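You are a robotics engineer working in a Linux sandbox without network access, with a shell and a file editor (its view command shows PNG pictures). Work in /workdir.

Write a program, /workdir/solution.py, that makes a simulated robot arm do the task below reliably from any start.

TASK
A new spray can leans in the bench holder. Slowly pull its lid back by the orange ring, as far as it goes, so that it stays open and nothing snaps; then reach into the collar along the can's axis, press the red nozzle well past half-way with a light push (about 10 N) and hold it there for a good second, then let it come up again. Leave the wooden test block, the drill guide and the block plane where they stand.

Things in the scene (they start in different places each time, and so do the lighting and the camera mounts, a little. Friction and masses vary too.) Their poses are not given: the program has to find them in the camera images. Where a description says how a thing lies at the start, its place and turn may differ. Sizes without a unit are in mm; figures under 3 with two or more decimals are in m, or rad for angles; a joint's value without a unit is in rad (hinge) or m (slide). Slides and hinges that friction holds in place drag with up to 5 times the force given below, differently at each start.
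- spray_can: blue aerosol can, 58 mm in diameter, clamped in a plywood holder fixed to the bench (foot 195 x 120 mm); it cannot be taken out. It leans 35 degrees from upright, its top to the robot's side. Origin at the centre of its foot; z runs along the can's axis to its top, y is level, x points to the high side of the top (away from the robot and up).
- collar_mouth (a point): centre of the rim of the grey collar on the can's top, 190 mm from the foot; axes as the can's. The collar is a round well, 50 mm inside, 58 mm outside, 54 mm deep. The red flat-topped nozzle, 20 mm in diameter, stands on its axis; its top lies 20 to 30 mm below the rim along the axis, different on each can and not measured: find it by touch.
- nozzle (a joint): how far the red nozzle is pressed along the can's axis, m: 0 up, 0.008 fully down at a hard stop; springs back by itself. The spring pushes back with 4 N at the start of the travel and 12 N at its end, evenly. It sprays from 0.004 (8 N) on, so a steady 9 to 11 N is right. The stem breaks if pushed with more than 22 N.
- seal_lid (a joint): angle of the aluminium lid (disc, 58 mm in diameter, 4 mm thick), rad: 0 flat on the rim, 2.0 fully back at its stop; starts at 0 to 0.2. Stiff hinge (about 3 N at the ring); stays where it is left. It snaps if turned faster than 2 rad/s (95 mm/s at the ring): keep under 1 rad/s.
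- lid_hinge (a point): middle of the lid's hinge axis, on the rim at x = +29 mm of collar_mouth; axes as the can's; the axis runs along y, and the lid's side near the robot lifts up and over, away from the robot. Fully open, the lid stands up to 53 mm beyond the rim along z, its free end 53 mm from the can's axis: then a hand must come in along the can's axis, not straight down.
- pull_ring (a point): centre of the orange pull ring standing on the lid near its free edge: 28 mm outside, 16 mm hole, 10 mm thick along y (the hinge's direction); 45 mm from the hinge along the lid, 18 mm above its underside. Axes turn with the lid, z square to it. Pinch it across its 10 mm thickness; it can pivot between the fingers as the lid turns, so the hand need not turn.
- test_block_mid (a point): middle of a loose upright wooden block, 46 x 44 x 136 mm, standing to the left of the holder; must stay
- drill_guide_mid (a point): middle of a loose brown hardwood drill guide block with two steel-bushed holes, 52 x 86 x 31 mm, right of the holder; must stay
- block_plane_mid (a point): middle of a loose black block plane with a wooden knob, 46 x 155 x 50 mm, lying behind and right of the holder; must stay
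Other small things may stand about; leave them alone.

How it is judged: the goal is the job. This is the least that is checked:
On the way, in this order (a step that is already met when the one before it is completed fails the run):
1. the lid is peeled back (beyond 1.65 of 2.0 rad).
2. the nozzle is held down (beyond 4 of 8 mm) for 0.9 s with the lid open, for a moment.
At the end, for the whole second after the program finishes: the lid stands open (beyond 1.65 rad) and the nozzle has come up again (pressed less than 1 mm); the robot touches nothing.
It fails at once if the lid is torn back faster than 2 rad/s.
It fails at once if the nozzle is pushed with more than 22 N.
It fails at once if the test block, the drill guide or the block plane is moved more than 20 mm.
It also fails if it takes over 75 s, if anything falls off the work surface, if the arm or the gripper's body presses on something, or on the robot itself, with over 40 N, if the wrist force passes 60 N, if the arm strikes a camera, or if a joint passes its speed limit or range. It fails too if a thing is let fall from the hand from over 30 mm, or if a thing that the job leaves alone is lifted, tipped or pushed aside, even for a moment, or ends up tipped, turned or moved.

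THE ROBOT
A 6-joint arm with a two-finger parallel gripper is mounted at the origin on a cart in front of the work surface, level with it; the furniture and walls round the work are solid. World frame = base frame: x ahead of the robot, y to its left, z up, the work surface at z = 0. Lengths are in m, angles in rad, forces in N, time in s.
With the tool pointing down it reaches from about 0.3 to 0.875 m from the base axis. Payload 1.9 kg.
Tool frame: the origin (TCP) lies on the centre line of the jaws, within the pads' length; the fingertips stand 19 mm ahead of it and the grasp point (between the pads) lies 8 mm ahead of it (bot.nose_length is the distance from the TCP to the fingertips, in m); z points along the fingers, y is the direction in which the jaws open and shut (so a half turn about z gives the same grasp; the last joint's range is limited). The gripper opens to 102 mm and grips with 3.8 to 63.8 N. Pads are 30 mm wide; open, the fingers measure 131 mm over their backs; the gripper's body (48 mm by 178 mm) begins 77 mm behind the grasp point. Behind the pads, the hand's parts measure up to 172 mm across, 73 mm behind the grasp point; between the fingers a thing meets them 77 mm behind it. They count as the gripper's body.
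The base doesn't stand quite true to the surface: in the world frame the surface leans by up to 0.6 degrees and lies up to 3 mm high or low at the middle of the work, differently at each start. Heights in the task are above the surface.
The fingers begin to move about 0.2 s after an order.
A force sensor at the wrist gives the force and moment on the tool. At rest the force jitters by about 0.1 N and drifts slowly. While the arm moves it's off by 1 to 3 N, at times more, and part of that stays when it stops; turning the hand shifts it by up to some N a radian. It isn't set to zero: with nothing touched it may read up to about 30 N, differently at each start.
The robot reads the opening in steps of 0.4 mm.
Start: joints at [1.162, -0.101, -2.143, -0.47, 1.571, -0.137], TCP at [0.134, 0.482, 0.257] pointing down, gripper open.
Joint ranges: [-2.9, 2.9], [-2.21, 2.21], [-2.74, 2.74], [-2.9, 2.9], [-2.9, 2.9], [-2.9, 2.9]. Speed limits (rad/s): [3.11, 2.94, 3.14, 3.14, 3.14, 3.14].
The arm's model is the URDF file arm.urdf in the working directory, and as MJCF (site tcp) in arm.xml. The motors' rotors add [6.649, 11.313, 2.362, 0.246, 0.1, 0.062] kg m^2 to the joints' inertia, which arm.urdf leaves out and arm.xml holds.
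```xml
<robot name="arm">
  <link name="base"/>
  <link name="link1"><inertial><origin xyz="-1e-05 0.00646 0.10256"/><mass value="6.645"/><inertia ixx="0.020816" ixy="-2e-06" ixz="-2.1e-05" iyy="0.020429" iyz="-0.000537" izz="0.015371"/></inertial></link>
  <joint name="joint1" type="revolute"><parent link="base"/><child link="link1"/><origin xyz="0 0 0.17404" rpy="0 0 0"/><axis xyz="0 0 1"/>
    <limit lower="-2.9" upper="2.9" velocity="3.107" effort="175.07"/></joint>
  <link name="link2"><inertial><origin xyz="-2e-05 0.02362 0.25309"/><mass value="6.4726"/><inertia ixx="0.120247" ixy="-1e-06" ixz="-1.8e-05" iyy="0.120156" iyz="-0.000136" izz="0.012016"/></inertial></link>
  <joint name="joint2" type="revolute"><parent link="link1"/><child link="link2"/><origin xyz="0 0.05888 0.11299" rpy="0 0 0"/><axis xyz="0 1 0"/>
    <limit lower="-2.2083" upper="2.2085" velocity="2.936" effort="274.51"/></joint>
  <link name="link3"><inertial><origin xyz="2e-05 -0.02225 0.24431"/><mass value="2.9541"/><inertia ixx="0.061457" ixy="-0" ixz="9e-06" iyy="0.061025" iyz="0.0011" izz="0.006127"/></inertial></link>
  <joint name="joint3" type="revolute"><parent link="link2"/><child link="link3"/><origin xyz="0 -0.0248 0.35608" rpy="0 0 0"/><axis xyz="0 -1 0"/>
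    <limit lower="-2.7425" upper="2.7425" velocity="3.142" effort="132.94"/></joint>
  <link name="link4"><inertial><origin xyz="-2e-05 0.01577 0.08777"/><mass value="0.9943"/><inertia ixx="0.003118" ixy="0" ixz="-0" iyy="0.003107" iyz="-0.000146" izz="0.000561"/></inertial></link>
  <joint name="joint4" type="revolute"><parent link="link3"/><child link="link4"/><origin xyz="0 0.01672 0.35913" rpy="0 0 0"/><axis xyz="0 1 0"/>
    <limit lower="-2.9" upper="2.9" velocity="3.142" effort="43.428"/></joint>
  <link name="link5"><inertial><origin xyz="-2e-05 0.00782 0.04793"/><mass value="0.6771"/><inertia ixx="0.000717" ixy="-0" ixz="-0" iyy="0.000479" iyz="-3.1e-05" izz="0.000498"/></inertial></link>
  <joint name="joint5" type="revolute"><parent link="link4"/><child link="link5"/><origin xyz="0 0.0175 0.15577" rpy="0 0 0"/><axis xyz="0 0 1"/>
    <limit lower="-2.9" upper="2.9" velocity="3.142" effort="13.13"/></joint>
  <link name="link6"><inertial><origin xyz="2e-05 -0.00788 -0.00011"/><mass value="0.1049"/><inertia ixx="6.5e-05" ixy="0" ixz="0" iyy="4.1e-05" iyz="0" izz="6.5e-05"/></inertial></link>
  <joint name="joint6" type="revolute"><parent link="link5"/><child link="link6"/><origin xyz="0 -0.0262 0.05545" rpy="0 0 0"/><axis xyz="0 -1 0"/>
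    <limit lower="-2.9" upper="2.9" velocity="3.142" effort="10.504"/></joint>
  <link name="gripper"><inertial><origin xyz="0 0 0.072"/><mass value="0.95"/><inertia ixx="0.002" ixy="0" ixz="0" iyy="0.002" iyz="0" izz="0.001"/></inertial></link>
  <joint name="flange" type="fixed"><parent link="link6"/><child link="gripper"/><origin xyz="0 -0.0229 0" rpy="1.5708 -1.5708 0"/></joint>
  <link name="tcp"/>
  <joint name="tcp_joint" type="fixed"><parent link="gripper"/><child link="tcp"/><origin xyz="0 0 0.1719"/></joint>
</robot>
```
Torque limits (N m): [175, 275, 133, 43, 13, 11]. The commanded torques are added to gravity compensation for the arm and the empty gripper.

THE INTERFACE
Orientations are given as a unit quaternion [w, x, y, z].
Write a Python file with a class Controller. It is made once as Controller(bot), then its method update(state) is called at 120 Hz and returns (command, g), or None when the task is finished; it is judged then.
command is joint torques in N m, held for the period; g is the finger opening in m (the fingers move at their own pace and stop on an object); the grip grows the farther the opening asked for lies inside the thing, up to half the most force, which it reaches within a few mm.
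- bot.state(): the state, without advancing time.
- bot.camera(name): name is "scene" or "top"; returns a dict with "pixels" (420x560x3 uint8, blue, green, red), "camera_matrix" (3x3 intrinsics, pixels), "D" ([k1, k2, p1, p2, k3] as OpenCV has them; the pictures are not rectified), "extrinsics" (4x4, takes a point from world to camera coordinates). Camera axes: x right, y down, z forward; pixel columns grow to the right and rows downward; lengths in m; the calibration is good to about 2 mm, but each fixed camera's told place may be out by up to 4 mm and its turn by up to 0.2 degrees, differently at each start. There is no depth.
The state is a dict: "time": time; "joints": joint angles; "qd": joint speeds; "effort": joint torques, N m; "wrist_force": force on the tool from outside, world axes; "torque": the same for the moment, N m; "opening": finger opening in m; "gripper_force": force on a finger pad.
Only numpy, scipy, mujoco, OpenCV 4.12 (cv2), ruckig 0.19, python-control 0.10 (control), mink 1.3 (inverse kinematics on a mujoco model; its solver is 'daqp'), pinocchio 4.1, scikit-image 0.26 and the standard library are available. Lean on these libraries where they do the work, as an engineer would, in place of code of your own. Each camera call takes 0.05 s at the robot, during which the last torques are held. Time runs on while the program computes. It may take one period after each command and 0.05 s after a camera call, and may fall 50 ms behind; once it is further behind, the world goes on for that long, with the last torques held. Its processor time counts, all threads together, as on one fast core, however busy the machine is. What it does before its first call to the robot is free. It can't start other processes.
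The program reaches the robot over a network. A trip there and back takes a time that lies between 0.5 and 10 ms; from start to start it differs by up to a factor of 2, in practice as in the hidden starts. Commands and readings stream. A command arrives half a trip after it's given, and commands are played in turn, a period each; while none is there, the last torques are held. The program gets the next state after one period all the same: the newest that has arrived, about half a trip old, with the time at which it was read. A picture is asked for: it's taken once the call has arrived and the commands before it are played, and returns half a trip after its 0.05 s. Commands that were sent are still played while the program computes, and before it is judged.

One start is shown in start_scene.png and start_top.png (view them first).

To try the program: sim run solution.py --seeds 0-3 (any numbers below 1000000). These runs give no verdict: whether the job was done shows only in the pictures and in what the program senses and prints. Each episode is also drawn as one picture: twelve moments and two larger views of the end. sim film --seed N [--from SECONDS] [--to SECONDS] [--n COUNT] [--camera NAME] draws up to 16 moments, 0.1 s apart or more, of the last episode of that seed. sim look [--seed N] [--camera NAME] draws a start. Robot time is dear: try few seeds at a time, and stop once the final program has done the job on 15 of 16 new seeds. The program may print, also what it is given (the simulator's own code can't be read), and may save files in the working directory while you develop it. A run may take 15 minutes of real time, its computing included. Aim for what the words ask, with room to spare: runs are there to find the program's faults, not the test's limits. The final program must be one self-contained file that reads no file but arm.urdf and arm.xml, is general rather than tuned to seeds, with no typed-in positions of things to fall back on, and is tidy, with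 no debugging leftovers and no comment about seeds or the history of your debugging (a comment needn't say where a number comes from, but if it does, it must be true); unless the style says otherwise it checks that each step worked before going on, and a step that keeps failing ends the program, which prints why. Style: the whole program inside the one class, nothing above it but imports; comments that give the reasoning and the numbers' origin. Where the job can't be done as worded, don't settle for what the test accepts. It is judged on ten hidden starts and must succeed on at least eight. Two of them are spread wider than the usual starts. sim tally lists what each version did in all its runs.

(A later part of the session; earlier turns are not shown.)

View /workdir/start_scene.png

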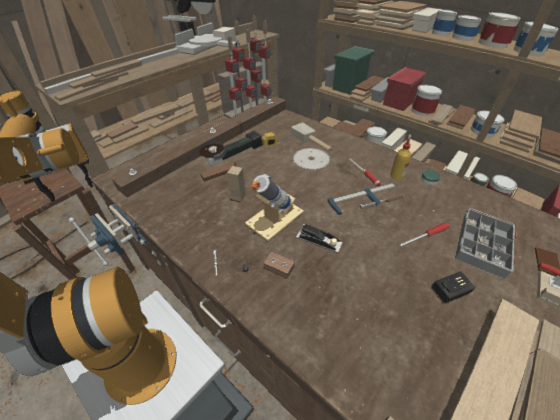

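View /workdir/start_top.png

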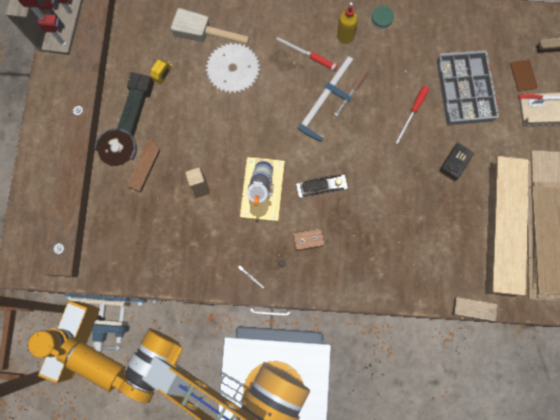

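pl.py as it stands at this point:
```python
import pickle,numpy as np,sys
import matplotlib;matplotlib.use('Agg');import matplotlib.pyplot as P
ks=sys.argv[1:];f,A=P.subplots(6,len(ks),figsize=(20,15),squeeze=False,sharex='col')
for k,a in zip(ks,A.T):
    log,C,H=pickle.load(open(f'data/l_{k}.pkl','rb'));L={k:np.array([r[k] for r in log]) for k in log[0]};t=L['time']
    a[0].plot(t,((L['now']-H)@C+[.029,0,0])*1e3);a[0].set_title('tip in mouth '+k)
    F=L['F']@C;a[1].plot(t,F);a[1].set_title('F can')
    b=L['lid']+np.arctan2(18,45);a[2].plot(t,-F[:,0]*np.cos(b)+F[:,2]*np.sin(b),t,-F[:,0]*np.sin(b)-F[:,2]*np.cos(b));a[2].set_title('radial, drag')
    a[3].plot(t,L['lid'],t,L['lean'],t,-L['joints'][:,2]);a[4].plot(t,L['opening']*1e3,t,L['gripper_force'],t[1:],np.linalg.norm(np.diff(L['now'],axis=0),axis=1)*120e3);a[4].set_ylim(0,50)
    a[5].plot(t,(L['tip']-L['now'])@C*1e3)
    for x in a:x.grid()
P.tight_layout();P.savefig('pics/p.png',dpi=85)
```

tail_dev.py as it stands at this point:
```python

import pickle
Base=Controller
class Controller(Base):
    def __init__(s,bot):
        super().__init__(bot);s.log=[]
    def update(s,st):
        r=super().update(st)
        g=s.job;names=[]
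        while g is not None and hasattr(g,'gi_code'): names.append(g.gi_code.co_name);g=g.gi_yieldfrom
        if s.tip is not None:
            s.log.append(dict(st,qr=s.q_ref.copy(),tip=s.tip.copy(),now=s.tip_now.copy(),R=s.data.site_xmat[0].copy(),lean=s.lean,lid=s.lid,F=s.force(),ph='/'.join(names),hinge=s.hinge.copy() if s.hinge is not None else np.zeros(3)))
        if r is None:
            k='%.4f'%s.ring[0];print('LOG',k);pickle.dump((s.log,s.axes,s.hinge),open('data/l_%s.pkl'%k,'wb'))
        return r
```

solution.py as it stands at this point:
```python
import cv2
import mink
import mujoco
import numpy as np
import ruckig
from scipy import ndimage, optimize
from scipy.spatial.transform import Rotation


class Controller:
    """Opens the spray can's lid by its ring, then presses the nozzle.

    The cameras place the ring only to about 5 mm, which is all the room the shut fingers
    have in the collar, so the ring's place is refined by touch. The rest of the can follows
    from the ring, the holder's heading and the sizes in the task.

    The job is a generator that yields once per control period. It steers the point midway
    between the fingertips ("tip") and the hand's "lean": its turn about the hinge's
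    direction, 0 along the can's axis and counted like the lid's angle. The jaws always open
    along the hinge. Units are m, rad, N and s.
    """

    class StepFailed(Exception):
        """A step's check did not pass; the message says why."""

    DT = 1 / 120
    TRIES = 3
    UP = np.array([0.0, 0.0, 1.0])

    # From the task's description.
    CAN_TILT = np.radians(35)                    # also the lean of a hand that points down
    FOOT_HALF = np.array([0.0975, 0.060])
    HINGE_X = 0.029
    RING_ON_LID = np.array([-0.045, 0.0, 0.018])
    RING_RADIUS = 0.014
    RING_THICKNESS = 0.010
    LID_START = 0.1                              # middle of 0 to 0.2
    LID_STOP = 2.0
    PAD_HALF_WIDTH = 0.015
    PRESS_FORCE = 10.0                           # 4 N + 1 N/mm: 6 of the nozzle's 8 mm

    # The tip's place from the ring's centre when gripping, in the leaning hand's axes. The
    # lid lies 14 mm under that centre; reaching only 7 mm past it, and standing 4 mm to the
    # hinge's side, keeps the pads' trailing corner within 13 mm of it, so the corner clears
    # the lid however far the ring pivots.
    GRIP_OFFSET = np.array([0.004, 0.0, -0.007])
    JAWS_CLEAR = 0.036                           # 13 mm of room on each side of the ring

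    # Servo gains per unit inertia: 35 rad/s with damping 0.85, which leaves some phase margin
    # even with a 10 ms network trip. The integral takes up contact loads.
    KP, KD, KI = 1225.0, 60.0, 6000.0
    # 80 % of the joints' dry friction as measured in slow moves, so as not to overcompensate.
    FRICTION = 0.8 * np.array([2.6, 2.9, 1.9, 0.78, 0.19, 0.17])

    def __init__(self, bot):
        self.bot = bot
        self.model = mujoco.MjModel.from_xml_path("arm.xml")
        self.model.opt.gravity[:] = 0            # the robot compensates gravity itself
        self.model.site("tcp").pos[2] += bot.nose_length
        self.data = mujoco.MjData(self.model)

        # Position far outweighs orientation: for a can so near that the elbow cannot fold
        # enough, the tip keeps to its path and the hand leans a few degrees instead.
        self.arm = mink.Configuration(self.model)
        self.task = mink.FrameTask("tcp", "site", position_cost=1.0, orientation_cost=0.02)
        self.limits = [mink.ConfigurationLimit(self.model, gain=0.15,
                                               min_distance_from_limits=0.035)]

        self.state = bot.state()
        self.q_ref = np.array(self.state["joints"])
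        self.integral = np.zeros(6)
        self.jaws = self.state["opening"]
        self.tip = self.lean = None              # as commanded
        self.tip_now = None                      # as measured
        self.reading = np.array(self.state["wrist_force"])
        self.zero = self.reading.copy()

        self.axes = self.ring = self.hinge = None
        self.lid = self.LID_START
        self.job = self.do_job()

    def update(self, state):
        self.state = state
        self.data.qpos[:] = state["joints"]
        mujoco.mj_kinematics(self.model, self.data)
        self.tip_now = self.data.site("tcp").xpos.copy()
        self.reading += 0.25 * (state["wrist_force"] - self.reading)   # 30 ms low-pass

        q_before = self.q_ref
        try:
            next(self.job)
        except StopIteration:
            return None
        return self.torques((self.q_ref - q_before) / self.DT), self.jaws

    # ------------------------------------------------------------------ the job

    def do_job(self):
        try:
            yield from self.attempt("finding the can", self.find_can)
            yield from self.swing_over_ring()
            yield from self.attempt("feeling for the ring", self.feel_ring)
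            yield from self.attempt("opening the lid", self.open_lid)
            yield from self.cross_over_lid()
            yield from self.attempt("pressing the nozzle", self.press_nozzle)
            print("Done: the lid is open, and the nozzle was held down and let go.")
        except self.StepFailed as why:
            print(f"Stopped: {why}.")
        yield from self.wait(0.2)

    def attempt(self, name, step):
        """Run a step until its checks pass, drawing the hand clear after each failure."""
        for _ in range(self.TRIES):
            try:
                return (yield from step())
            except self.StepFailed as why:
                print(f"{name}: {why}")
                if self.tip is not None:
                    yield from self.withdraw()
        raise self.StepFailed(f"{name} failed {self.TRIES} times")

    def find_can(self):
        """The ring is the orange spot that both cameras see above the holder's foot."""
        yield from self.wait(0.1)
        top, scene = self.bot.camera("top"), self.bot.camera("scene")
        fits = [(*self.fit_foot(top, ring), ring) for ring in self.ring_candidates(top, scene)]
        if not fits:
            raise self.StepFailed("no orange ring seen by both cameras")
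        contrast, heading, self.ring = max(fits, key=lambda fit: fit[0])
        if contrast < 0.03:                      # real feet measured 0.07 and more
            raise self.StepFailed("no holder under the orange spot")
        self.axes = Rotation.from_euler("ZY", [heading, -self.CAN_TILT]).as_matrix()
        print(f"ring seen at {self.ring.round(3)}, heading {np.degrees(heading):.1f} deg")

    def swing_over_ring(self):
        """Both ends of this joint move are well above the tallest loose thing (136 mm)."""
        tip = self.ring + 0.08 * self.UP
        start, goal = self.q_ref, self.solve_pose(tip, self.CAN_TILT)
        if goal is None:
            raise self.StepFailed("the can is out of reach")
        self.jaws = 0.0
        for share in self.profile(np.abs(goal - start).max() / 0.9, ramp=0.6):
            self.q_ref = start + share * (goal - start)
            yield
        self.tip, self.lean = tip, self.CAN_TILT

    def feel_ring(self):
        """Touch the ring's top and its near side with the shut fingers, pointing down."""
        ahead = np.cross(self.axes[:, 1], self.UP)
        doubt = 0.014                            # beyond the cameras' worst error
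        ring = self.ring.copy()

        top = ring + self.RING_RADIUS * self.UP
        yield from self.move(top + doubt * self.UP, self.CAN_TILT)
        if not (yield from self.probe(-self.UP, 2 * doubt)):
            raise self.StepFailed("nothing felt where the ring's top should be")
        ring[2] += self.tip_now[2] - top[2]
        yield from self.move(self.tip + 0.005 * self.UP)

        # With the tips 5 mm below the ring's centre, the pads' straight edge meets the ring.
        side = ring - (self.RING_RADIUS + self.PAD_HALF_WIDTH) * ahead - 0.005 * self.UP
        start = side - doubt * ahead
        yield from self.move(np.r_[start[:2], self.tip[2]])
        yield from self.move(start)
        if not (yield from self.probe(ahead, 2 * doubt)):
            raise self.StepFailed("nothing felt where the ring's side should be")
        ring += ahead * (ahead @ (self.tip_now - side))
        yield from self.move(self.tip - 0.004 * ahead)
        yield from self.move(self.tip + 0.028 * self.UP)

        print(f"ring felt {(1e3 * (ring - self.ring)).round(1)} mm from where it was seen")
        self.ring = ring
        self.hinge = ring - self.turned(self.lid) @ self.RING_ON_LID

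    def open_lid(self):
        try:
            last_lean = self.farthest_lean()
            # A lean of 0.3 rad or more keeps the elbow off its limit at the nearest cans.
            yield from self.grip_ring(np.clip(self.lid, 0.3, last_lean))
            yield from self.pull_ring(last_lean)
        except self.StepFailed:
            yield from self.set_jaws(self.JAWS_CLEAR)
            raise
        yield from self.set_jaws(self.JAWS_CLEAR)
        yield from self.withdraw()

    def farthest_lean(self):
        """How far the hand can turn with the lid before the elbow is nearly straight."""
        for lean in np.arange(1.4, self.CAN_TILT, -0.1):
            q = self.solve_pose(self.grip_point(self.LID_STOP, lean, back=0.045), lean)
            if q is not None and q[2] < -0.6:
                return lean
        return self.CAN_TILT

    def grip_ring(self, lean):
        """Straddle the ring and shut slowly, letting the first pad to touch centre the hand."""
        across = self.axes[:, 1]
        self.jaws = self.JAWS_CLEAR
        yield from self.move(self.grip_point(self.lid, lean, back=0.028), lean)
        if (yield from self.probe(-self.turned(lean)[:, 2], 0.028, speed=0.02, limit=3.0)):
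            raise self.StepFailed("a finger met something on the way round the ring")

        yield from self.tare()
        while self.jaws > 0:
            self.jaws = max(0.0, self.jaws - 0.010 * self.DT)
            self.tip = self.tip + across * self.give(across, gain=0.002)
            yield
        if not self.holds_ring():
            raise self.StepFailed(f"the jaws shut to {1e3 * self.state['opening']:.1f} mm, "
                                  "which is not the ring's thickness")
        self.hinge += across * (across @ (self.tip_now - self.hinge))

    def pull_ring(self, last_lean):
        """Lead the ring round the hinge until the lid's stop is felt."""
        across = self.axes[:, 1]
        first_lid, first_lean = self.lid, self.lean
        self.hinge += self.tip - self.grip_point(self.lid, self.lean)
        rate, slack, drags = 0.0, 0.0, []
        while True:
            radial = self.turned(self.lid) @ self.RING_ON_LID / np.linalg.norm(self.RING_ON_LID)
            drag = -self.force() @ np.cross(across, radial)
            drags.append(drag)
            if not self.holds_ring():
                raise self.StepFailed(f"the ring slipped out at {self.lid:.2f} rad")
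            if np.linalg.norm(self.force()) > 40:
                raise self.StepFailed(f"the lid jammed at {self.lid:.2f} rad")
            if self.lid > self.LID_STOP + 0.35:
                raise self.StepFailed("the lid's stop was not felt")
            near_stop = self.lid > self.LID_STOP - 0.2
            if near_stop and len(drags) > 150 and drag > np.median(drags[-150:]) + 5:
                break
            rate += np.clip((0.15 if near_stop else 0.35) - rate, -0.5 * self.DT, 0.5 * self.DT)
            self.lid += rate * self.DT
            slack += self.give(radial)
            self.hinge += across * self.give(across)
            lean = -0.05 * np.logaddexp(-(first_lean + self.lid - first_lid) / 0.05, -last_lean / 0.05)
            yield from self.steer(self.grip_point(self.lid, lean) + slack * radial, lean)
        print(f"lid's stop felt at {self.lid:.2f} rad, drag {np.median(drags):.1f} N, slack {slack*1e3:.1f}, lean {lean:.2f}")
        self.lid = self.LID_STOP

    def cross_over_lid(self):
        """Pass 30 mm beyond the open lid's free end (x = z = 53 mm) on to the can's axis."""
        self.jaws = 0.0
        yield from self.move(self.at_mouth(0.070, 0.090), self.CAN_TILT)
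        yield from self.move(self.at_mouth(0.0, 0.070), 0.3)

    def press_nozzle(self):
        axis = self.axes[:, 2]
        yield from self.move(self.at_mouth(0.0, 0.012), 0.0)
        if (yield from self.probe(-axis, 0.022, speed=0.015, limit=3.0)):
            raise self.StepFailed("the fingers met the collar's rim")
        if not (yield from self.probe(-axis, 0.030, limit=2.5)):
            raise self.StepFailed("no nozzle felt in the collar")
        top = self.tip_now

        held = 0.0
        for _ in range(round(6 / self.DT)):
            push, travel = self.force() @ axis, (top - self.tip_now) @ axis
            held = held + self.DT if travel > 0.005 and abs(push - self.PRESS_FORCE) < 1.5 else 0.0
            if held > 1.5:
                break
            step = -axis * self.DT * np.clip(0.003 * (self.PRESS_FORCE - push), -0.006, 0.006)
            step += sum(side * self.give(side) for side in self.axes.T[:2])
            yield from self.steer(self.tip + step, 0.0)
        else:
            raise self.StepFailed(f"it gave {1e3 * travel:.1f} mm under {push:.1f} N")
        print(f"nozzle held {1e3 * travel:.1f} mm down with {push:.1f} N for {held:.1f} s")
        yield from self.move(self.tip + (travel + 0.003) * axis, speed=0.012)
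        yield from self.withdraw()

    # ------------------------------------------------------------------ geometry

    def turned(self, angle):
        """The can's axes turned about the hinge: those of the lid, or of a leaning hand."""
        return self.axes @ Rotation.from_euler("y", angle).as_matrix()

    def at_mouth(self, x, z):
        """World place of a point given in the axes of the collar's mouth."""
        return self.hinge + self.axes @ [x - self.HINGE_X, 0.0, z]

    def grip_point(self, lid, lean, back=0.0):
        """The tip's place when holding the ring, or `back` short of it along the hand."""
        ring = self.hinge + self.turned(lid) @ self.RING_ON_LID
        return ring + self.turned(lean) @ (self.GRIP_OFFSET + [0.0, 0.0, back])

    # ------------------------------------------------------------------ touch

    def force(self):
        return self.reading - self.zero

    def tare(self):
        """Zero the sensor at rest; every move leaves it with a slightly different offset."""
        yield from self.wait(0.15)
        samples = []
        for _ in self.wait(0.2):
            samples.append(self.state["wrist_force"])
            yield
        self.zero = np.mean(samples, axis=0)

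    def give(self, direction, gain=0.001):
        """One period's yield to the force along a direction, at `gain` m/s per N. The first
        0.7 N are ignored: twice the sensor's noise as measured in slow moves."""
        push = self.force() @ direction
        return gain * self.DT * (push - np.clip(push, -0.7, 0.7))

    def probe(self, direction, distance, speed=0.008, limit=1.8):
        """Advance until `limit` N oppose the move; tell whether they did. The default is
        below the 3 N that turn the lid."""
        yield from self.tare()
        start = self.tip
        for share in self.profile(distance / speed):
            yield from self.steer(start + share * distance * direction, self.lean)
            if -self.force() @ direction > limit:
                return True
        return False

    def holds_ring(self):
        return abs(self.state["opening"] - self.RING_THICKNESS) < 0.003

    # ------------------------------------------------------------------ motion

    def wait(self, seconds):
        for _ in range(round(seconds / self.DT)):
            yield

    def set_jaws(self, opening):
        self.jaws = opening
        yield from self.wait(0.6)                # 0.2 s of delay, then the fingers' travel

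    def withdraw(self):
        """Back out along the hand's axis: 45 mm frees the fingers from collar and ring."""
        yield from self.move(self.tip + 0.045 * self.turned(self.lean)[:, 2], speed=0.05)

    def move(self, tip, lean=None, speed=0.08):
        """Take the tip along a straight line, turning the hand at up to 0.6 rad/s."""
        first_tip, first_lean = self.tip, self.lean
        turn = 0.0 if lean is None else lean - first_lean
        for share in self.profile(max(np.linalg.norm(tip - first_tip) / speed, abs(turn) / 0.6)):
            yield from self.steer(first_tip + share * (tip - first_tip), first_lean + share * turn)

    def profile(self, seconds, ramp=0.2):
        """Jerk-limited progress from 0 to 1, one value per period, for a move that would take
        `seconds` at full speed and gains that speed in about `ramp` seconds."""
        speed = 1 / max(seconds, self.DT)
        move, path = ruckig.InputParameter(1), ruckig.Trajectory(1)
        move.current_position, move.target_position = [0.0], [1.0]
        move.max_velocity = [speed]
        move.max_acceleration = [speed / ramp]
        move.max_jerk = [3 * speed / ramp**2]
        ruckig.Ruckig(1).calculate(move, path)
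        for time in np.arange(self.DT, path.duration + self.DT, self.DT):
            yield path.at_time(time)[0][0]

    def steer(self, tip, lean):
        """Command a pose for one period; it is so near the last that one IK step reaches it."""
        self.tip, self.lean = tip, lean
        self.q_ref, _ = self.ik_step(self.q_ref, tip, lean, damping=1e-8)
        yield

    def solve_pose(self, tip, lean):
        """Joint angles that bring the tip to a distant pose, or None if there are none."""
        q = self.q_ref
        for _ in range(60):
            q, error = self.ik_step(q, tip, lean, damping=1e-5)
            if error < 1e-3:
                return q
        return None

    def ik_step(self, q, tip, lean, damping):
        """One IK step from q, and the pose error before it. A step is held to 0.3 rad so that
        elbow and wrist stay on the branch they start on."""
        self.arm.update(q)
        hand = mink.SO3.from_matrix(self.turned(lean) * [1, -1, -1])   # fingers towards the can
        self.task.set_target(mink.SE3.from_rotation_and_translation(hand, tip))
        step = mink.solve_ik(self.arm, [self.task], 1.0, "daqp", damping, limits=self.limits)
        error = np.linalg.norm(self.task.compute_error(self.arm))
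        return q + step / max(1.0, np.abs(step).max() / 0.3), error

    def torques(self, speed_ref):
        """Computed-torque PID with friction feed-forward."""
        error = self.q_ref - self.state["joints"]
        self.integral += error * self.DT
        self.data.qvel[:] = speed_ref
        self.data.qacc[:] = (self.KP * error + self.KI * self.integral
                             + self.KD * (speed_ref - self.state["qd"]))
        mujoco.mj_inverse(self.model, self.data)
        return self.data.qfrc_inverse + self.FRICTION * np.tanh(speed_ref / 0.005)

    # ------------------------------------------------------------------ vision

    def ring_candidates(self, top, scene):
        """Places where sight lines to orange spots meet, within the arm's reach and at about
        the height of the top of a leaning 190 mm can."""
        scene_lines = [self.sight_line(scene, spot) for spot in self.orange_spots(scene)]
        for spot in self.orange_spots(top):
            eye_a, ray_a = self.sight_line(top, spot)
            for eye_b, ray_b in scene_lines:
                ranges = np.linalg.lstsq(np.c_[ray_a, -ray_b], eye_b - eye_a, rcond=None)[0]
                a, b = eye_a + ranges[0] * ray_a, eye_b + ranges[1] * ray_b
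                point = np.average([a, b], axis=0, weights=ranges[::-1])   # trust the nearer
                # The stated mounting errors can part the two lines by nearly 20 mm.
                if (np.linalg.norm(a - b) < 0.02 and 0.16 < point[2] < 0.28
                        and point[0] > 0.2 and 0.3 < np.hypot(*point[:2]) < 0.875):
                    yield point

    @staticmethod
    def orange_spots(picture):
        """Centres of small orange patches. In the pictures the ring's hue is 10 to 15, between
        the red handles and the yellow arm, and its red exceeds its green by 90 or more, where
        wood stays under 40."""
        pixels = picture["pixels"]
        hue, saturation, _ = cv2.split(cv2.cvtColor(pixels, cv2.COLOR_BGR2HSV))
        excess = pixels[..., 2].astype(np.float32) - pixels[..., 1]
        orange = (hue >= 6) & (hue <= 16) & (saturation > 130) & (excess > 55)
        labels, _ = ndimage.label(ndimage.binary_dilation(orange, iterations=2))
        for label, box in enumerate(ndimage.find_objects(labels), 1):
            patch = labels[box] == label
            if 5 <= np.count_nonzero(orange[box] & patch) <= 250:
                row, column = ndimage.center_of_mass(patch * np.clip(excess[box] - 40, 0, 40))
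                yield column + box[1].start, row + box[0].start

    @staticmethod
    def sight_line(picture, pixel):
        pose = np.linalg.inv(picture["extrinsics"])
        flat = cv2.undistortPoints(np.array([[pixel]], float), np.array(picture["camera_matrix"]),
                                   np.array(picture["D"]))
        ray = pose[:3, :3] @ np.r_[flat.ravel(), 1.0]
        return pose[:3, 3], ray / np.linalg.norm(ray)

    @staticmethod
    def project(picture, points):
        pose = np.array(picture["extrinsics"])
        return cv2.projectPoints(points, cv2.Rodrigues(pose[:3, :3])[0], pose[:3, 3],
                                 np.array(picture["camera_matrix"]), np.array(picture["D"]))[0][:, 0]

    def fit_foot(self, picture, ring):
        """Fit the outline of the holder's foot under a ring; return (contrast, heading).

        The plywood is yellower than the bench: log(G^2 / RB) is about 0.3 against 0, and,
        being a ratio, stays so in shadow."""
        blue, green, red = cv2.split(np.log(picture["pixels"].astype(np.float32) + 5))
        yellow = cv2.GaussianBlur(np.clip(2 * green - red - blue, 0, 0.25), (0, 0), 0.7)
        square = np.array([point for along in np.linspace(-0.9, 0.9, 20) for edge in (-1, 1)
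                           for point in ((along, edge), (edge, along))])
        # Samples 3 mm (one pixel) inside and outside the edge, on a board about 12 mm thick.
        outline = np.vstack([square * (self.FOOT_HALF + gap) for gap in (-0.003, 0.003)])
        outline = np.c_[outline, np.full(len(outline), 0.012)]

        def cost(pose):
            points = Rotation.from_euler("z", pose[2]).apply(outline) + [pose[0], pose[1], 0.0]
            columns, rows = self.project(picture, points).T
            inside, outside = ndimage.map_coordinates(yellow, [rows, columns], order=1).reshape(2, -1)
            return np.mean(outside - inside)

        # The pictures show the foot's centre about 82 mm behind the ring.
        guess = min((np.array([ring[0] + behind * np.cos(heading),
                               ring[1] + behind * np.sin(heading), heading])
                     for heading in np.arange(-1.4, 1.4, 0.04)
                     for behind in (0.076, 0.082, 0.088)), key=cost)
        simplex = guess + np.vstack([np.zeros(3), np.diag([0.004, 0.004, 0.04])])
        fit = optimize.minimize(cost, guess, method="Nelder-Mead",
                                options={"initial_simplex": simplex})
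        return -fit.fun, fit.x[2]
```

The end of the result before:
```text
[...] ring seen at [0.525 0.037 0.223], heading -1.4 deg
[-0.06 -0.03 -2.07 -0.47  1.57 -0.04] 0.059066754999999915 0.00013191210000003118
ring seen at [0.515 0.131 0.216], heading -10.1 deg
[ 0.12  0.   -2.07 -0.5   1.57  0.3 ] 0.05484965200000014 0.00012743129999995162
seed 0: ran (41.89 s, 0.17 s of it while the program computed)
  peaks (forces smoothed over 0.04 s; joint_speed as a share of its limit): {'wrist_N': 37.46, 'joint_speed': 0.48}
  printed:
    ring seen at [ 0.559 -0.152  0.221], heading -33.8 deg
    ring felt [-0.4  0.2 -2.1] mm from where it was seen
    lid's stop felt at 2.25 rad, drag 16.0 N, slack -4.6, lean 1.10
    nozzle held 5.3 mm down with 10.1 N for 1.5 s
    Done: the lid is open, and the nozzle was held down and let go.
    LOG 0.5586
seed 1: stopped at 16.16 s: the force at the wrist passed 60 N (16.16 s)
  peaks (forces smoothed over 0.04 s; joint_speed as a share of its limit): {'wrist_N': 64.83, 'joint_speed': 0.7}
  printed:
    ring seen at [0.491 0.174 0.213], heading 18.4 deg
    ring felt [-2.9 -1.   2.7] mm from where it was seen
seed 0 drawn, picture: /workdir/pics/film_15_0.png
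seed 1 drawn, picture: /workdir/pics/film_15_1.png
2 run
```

```bash
cd /workdir; python3 pl.py 0.5586
```

View /workdir/pics/p.png

View /workdir/pics/film_15_0.png

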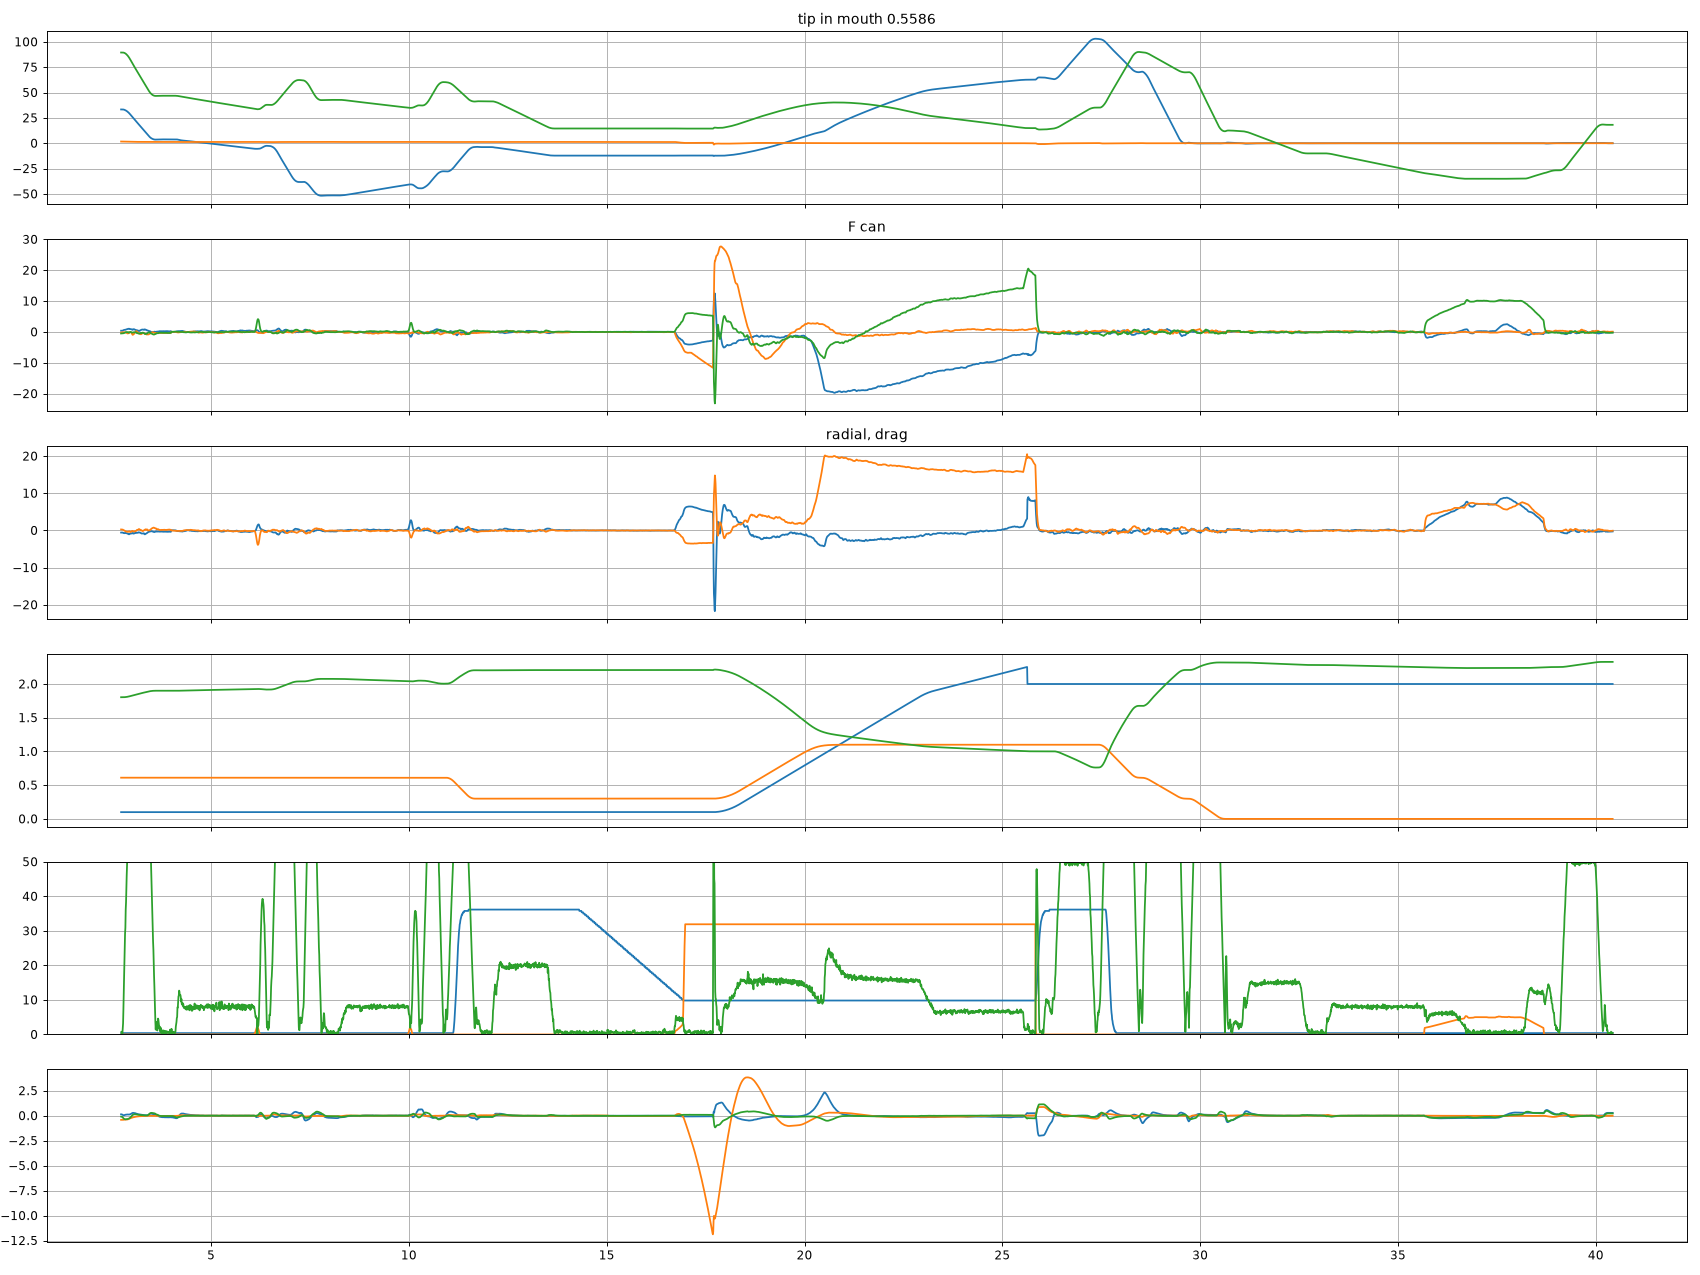

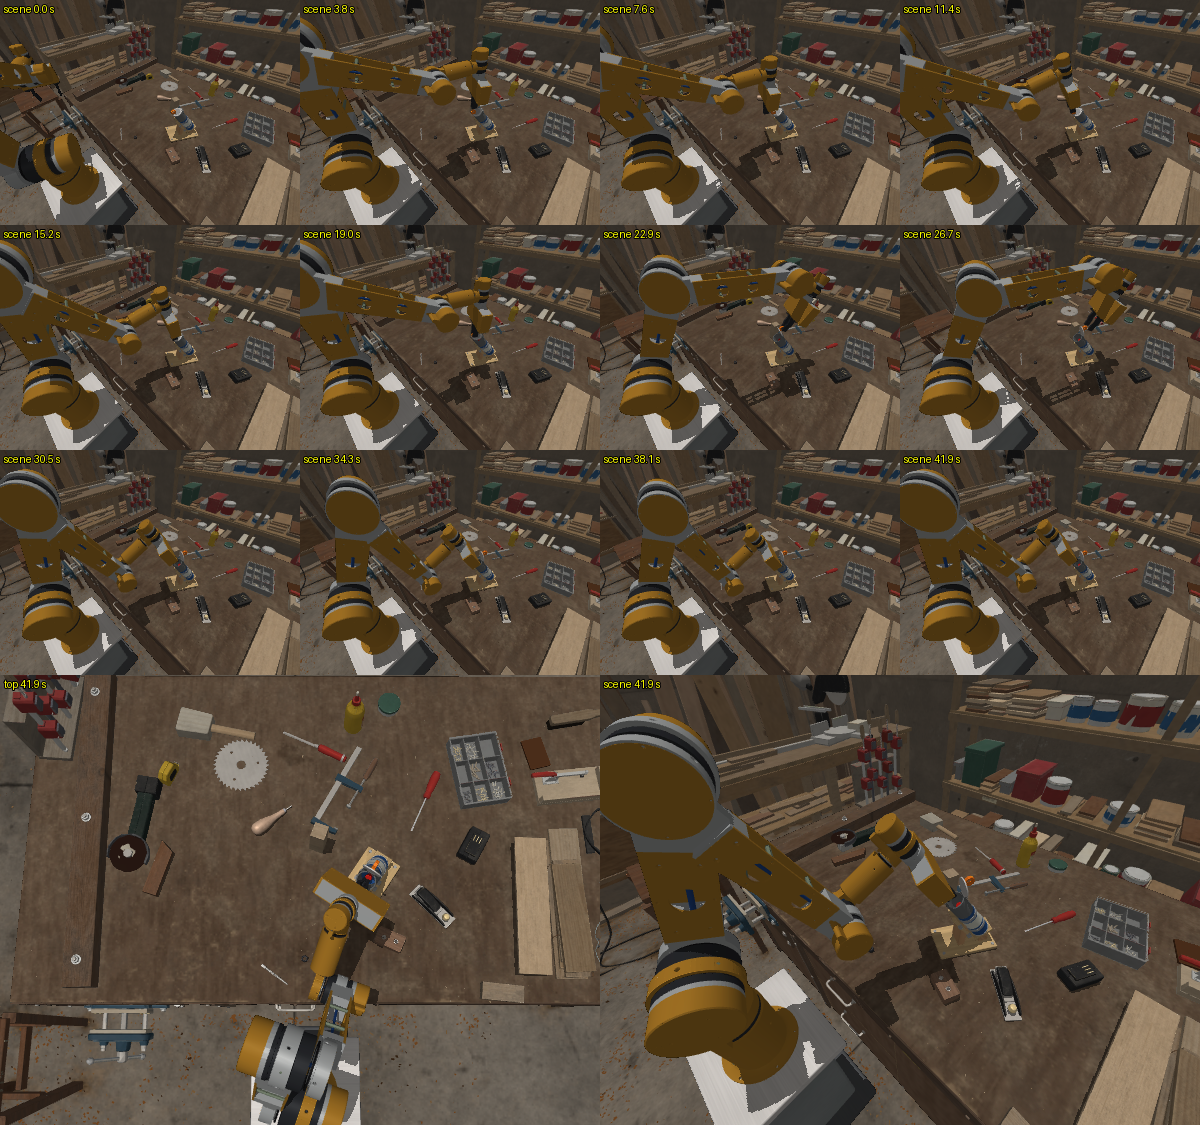

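```bash
cd /workdir; cat > ed.py <<'E'
s=open('solution.py').read()
def between(a,b,new):
    global s
    i=s.index(a);j=s.index(b,i);s=s[:i]+new+s[j:]
def rep(a,b):
    global s
    assert s.count(a)==1,a
    s=s.replace(a,b)
between("    # The tip's place from the ring's centre when gripping","    JAWS_CLEAR","")
rep("    RING_RADIUS =","    RING_ARM = np.linalg.norm(RING_ON_LID)\n    RING_RADIUS =")
rep('''            yield from self.attempt("opening the lid", self.open_lid)
''','''            yield from self.attempt("lifting the lid", self.lift_lid)
            yield from self.attempt("laying the lid back", self.lay_lid_back)
''')
between("    def open_lid(self):","    def cross_over_lid",'''    def lift_lid(self):
        """Take the lid half-way. Its starting angle was only a guess; the ring's two places
        now fix the hinge, which lies one ring's arm from both."""
        yield from self.turn_lid(1.1)
        chord = self.held_ring - self.ring
        length = np.linalg.norm(chord)
        if not 0.7 < length / self.RING_ARM < 1.3:
            raise self.StepFailed(f"the ring moved {1e3 * length:.0f} mm, not about 46 mm")
        inward = np.cross(self.axes[:, 1], chord / length)
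        self.hinge = self.ring + chord / 2 + inward * np.sqrt(self.RING_ARM**2 - length**2 / 4)
        self.lid = self.lid_angle(self.held_ring)
        print(f"lid lifted from {self.lid_angle(self.ring):.2f} to {self.lid:.2f} rad")

    def lay_lid_back(self):
        """Aim a little past the stop, so that the pull ends on feeling it."""
        stopped = yield from self.turn_lid(self.LID_STOP + 0.15)
        self.lid = self.lid_angle(self.held_ring)
        if not stopped:
            raise self.StepFailed(f"no stop felt up to {self.lid:.2f} rad")
        print(f"lid at its stop, {self.lid:.2f} rad")
        yield from self.withdraw()

    def turn_lid(self, goal):
        """Grip the ring, turn the lid towards `goal` and let go; tell whether the stop was met.

        The hand turns with the lid, because making the ring pivot in a firm grip was measured
        to take some 15 N more and lets it creep along the pads. The arm can turn the hand by
        little more than 1 rad here, hence two bites."""
        start = self.lid
        last_lean = self.reachable_lean(goal, np.arange(goal, 0.0, -0.1))
        first_lean = self.reachable_lean(
            start, np.arange(max(last_lean - (goal - start), -0.25), last_lean + 0.05, 0.05))
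        try:
            yield from self.grip_ring(first_lean)
            stopped = yield from self.pull_ring(goal, last_lean)
        except self.StepFailed:
            yield from self.let_go()
            raise
        yield from self.let_go()
        return stopped

    def reachable_lean(self, lid, leans):
        """The first of `leans` that leaves the elbow room to fold and to stretch, with the
        hand just short of the ring."""
        for lean in leans:
            q = self.solve_pose(self.ring_at(lid) + 0.025 * self.turned(lean)[:, 2], lean)
            if q is not None and -2.66 < q[2] < -0.6:
                return lean
        raise self.StepFailed("the ring is out of reach")

    def grip_ring(self, lean):
        """Straddle the ring and shut slowly, letting the first pad to touch centre the hand."""
        # The lid's top is 14 mm from the ring's centre. Reaching only 6 mm past that centre,
        # and standing up to 5 mm away from the lid when the hand is slanted to it, keeps the
        # pads' nearest corner within 12 mm.
        hand = self.turned(lean)
        grip = self.ring_at(self.lid) + hand @ [0.005 * np.tanh(3 * (self.lid - lean)), 0, -0.006]
        self.jaws = self.JAWS_CLEAR
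        yield from self.move(grip + 0.028 * hand[:, 2], lean)
        if (yield from self.probe(-hand[:, 2], 0.028, speed=0.02, limit=3.0)):
            if (self.tip_now - grip) @ hand[:, 2] > 0.005:
                raise self.StepFailed("a finger met something on the way round the ring")

        while self.jaws > 0.006:
            self.jaws -= 0.012 * self.DT
            yield from self.relax(self.DT)
        self.jaws = 0.0
        yield from self.relax(0.4)
        if not self.holds_ring():
            raise self.StepFailed(f"the jaws shut to {1e3 * self.state['opening']:.1f} mm, "
                                  "which is not the ring's thickness")
        across = self.axes[:, 1]
        shift = across * (across @ (self.tip_now - self.hinge))
        self.hinge, self.ring = self.hinge + shift, self.ring + shift

    def pull_ring(self, goal, last_lean):
        """Lead the ring round the hinge at 0.25 rad/s, yielding in the other two directions;
        tell whether the lid's stop ended the pull."""
        across = self.axes[:, 1]
        start, first_lean = self.lid, self.lean
        grip = self.turned(first_lean).T @ (self.tip - self.ring_at(start))
        outward = sideways = 0.0
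        drags = [15.0] * 60                      # until it is measured, assume the worst hinge
        stopped = False
        for share in self.profile((goal - start) / 0.25, ramp=0.4):
            self.lid = start + share * (goal - start)
            lean = first_lean + share * (last_lean - first_lean)
            radial = (self.ring_at(self.lid) - self.hinge) / self.RING_ARM
            outward += self.give(radial)
            sideways += self.give(across)
            ring = self.ring_at(self.lid) + outward * radial + sideways * across
            yield from self.steer(ring + self.turned(lean) @ grip, lean)

            if not self.holds_ring():
                self.lid = max(start, self.lid - 0.4)   # it lags by the 20 mm that were held
                raise self.StepFailed("the ring slipped out of the fingers")
            if np.linalg.norm(self.force()) > 38:       # well short of the wrist's 60 N
                raise self.StepFailed(f"the lid jammed at {self.lid:.2f} rad")
            drags.append(-self.force() @ np.cross(across, radial))
            if self.lid > self.LID_STOP - 0.15 and drags[-1] > np.median(drags[-60:]) + 5:
                stopped = True
                break
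        yield from self.relax(0.6)               # or the arm would spring when the jaws open
        self.held_ring = self.tip_now - self.turned(self.lean) @ grip
        return stopped

''')
between("    def grip_point(","    # ------------------------------------------------------------------ touch",'''    def ring_at(self, lid):
        return self.hinge + self.turned(lid) @ self.RING_ON_LID

    def lid_angle(self, ring):
        x, _, z = self.axes.T @ (ring - self.hinge)
        return np.arctan2(z, -x) - np.arctan2(self.RING_ON_LID[2], -self.RING_ON_LID[0])

''')
rep('''    def probe(self''','''    def relax(self, seconds):
        """Let the tip go where the contact pushes it."""
        for _ in self.wait(seconds):
            step = sum(direction * self.give(direction) for direction in self.axes.T)
            yield from self.steer(self.tip + step, self.lean)

    def probe(self''')
rep("def give(self, direction, gain=0.001)","def give(self, direction)")
rep("at `gain` m/s per N","at 1 mm/s per N")
rep("return gain * self.DT","return 0.001 * self.DT")
rep('''    def set_jaws(self, opening):
        self.jaws = opening
        yield from self.wait(0.6) ''','''    def let_go(self):
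        self.jaws = self.JAWS_CLEAR
        yield from self.wait(0.5) ''')
rep('''        self.axes = self.ring = self.hinge = None
''','''        self.axes = self.hinge = None            # the can's axes as columns; its lid's hinge
        self.ring = self.held_ring = None        # at the start; where it was last let go
''')
rep("0.030, limit=2.5","0.030, speed=0.006, limit=2.5")
rep("travel > 0.005 and","travel > 0.0045 and")
open('solution.py','w').write(s)
E
python3 ed.py; sed -i 's/if r is None:/if r is None or (len(s.log) and np.linalg.norm(s.force())>35):/' tail_dev.py; cat solution.py tail_dev.py > dev.py && sim run dev.py --seeds 1-2 | tee out.txt; python3 pl.py $(grep LOG out.txt | awk '{print $2}' | uniq)
```

View /workdir/pics/p.png

```text
seed 1: ran (48.11 s, 0.27 s of it while the program computed)
  peaks (forces smoothed over 0.04 s; joint_speed as a share of its limit): {'wrist_N': 15.27, 'joint_speed': 0.46}
  printed:
    ring seen at [0.491 0.174 0.213], heading 18.4 deg
    ring felt [-2.9 -1.   2.7] mm from where it was seen
    lid lifted from 0.10 to 1.10 rad
    lid at its stop, 2.02 rad
    nozzle held 6.3 mm down with 10.0 N for 1.5 s
    Done: the lid is open, and the nozzle was held down and let go.
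    LOG 0.4893
seed 2: stopped at 75.00 s: out of time (75.0 s)
  peaks (forces smoothed over 0.04 s; joint_speed as a share of its limit): {'wrist_N': 22.77, 'joint_speed': 0.52}
  printed:
    ring seen at [ 0.454 -0.074  0.216], heading -19.3 deg
    ring felt [ 0.7 -0.2  1.2] mm from where it was seen
    lid lifted from 0.15 to 1.12 rad
    lid at its stop, 2.03 rad
    pressing the nozzle: it gave 4.4 mm under 9.4 N
    pressing the nozzle: it gave 4.4 mm under 10.0 N
seed 1 drawn, picture: /workdir/pics/film_17_1.png
seed 2 drawn, picture: /workdir/pics/film_17_2.png
2 run
```

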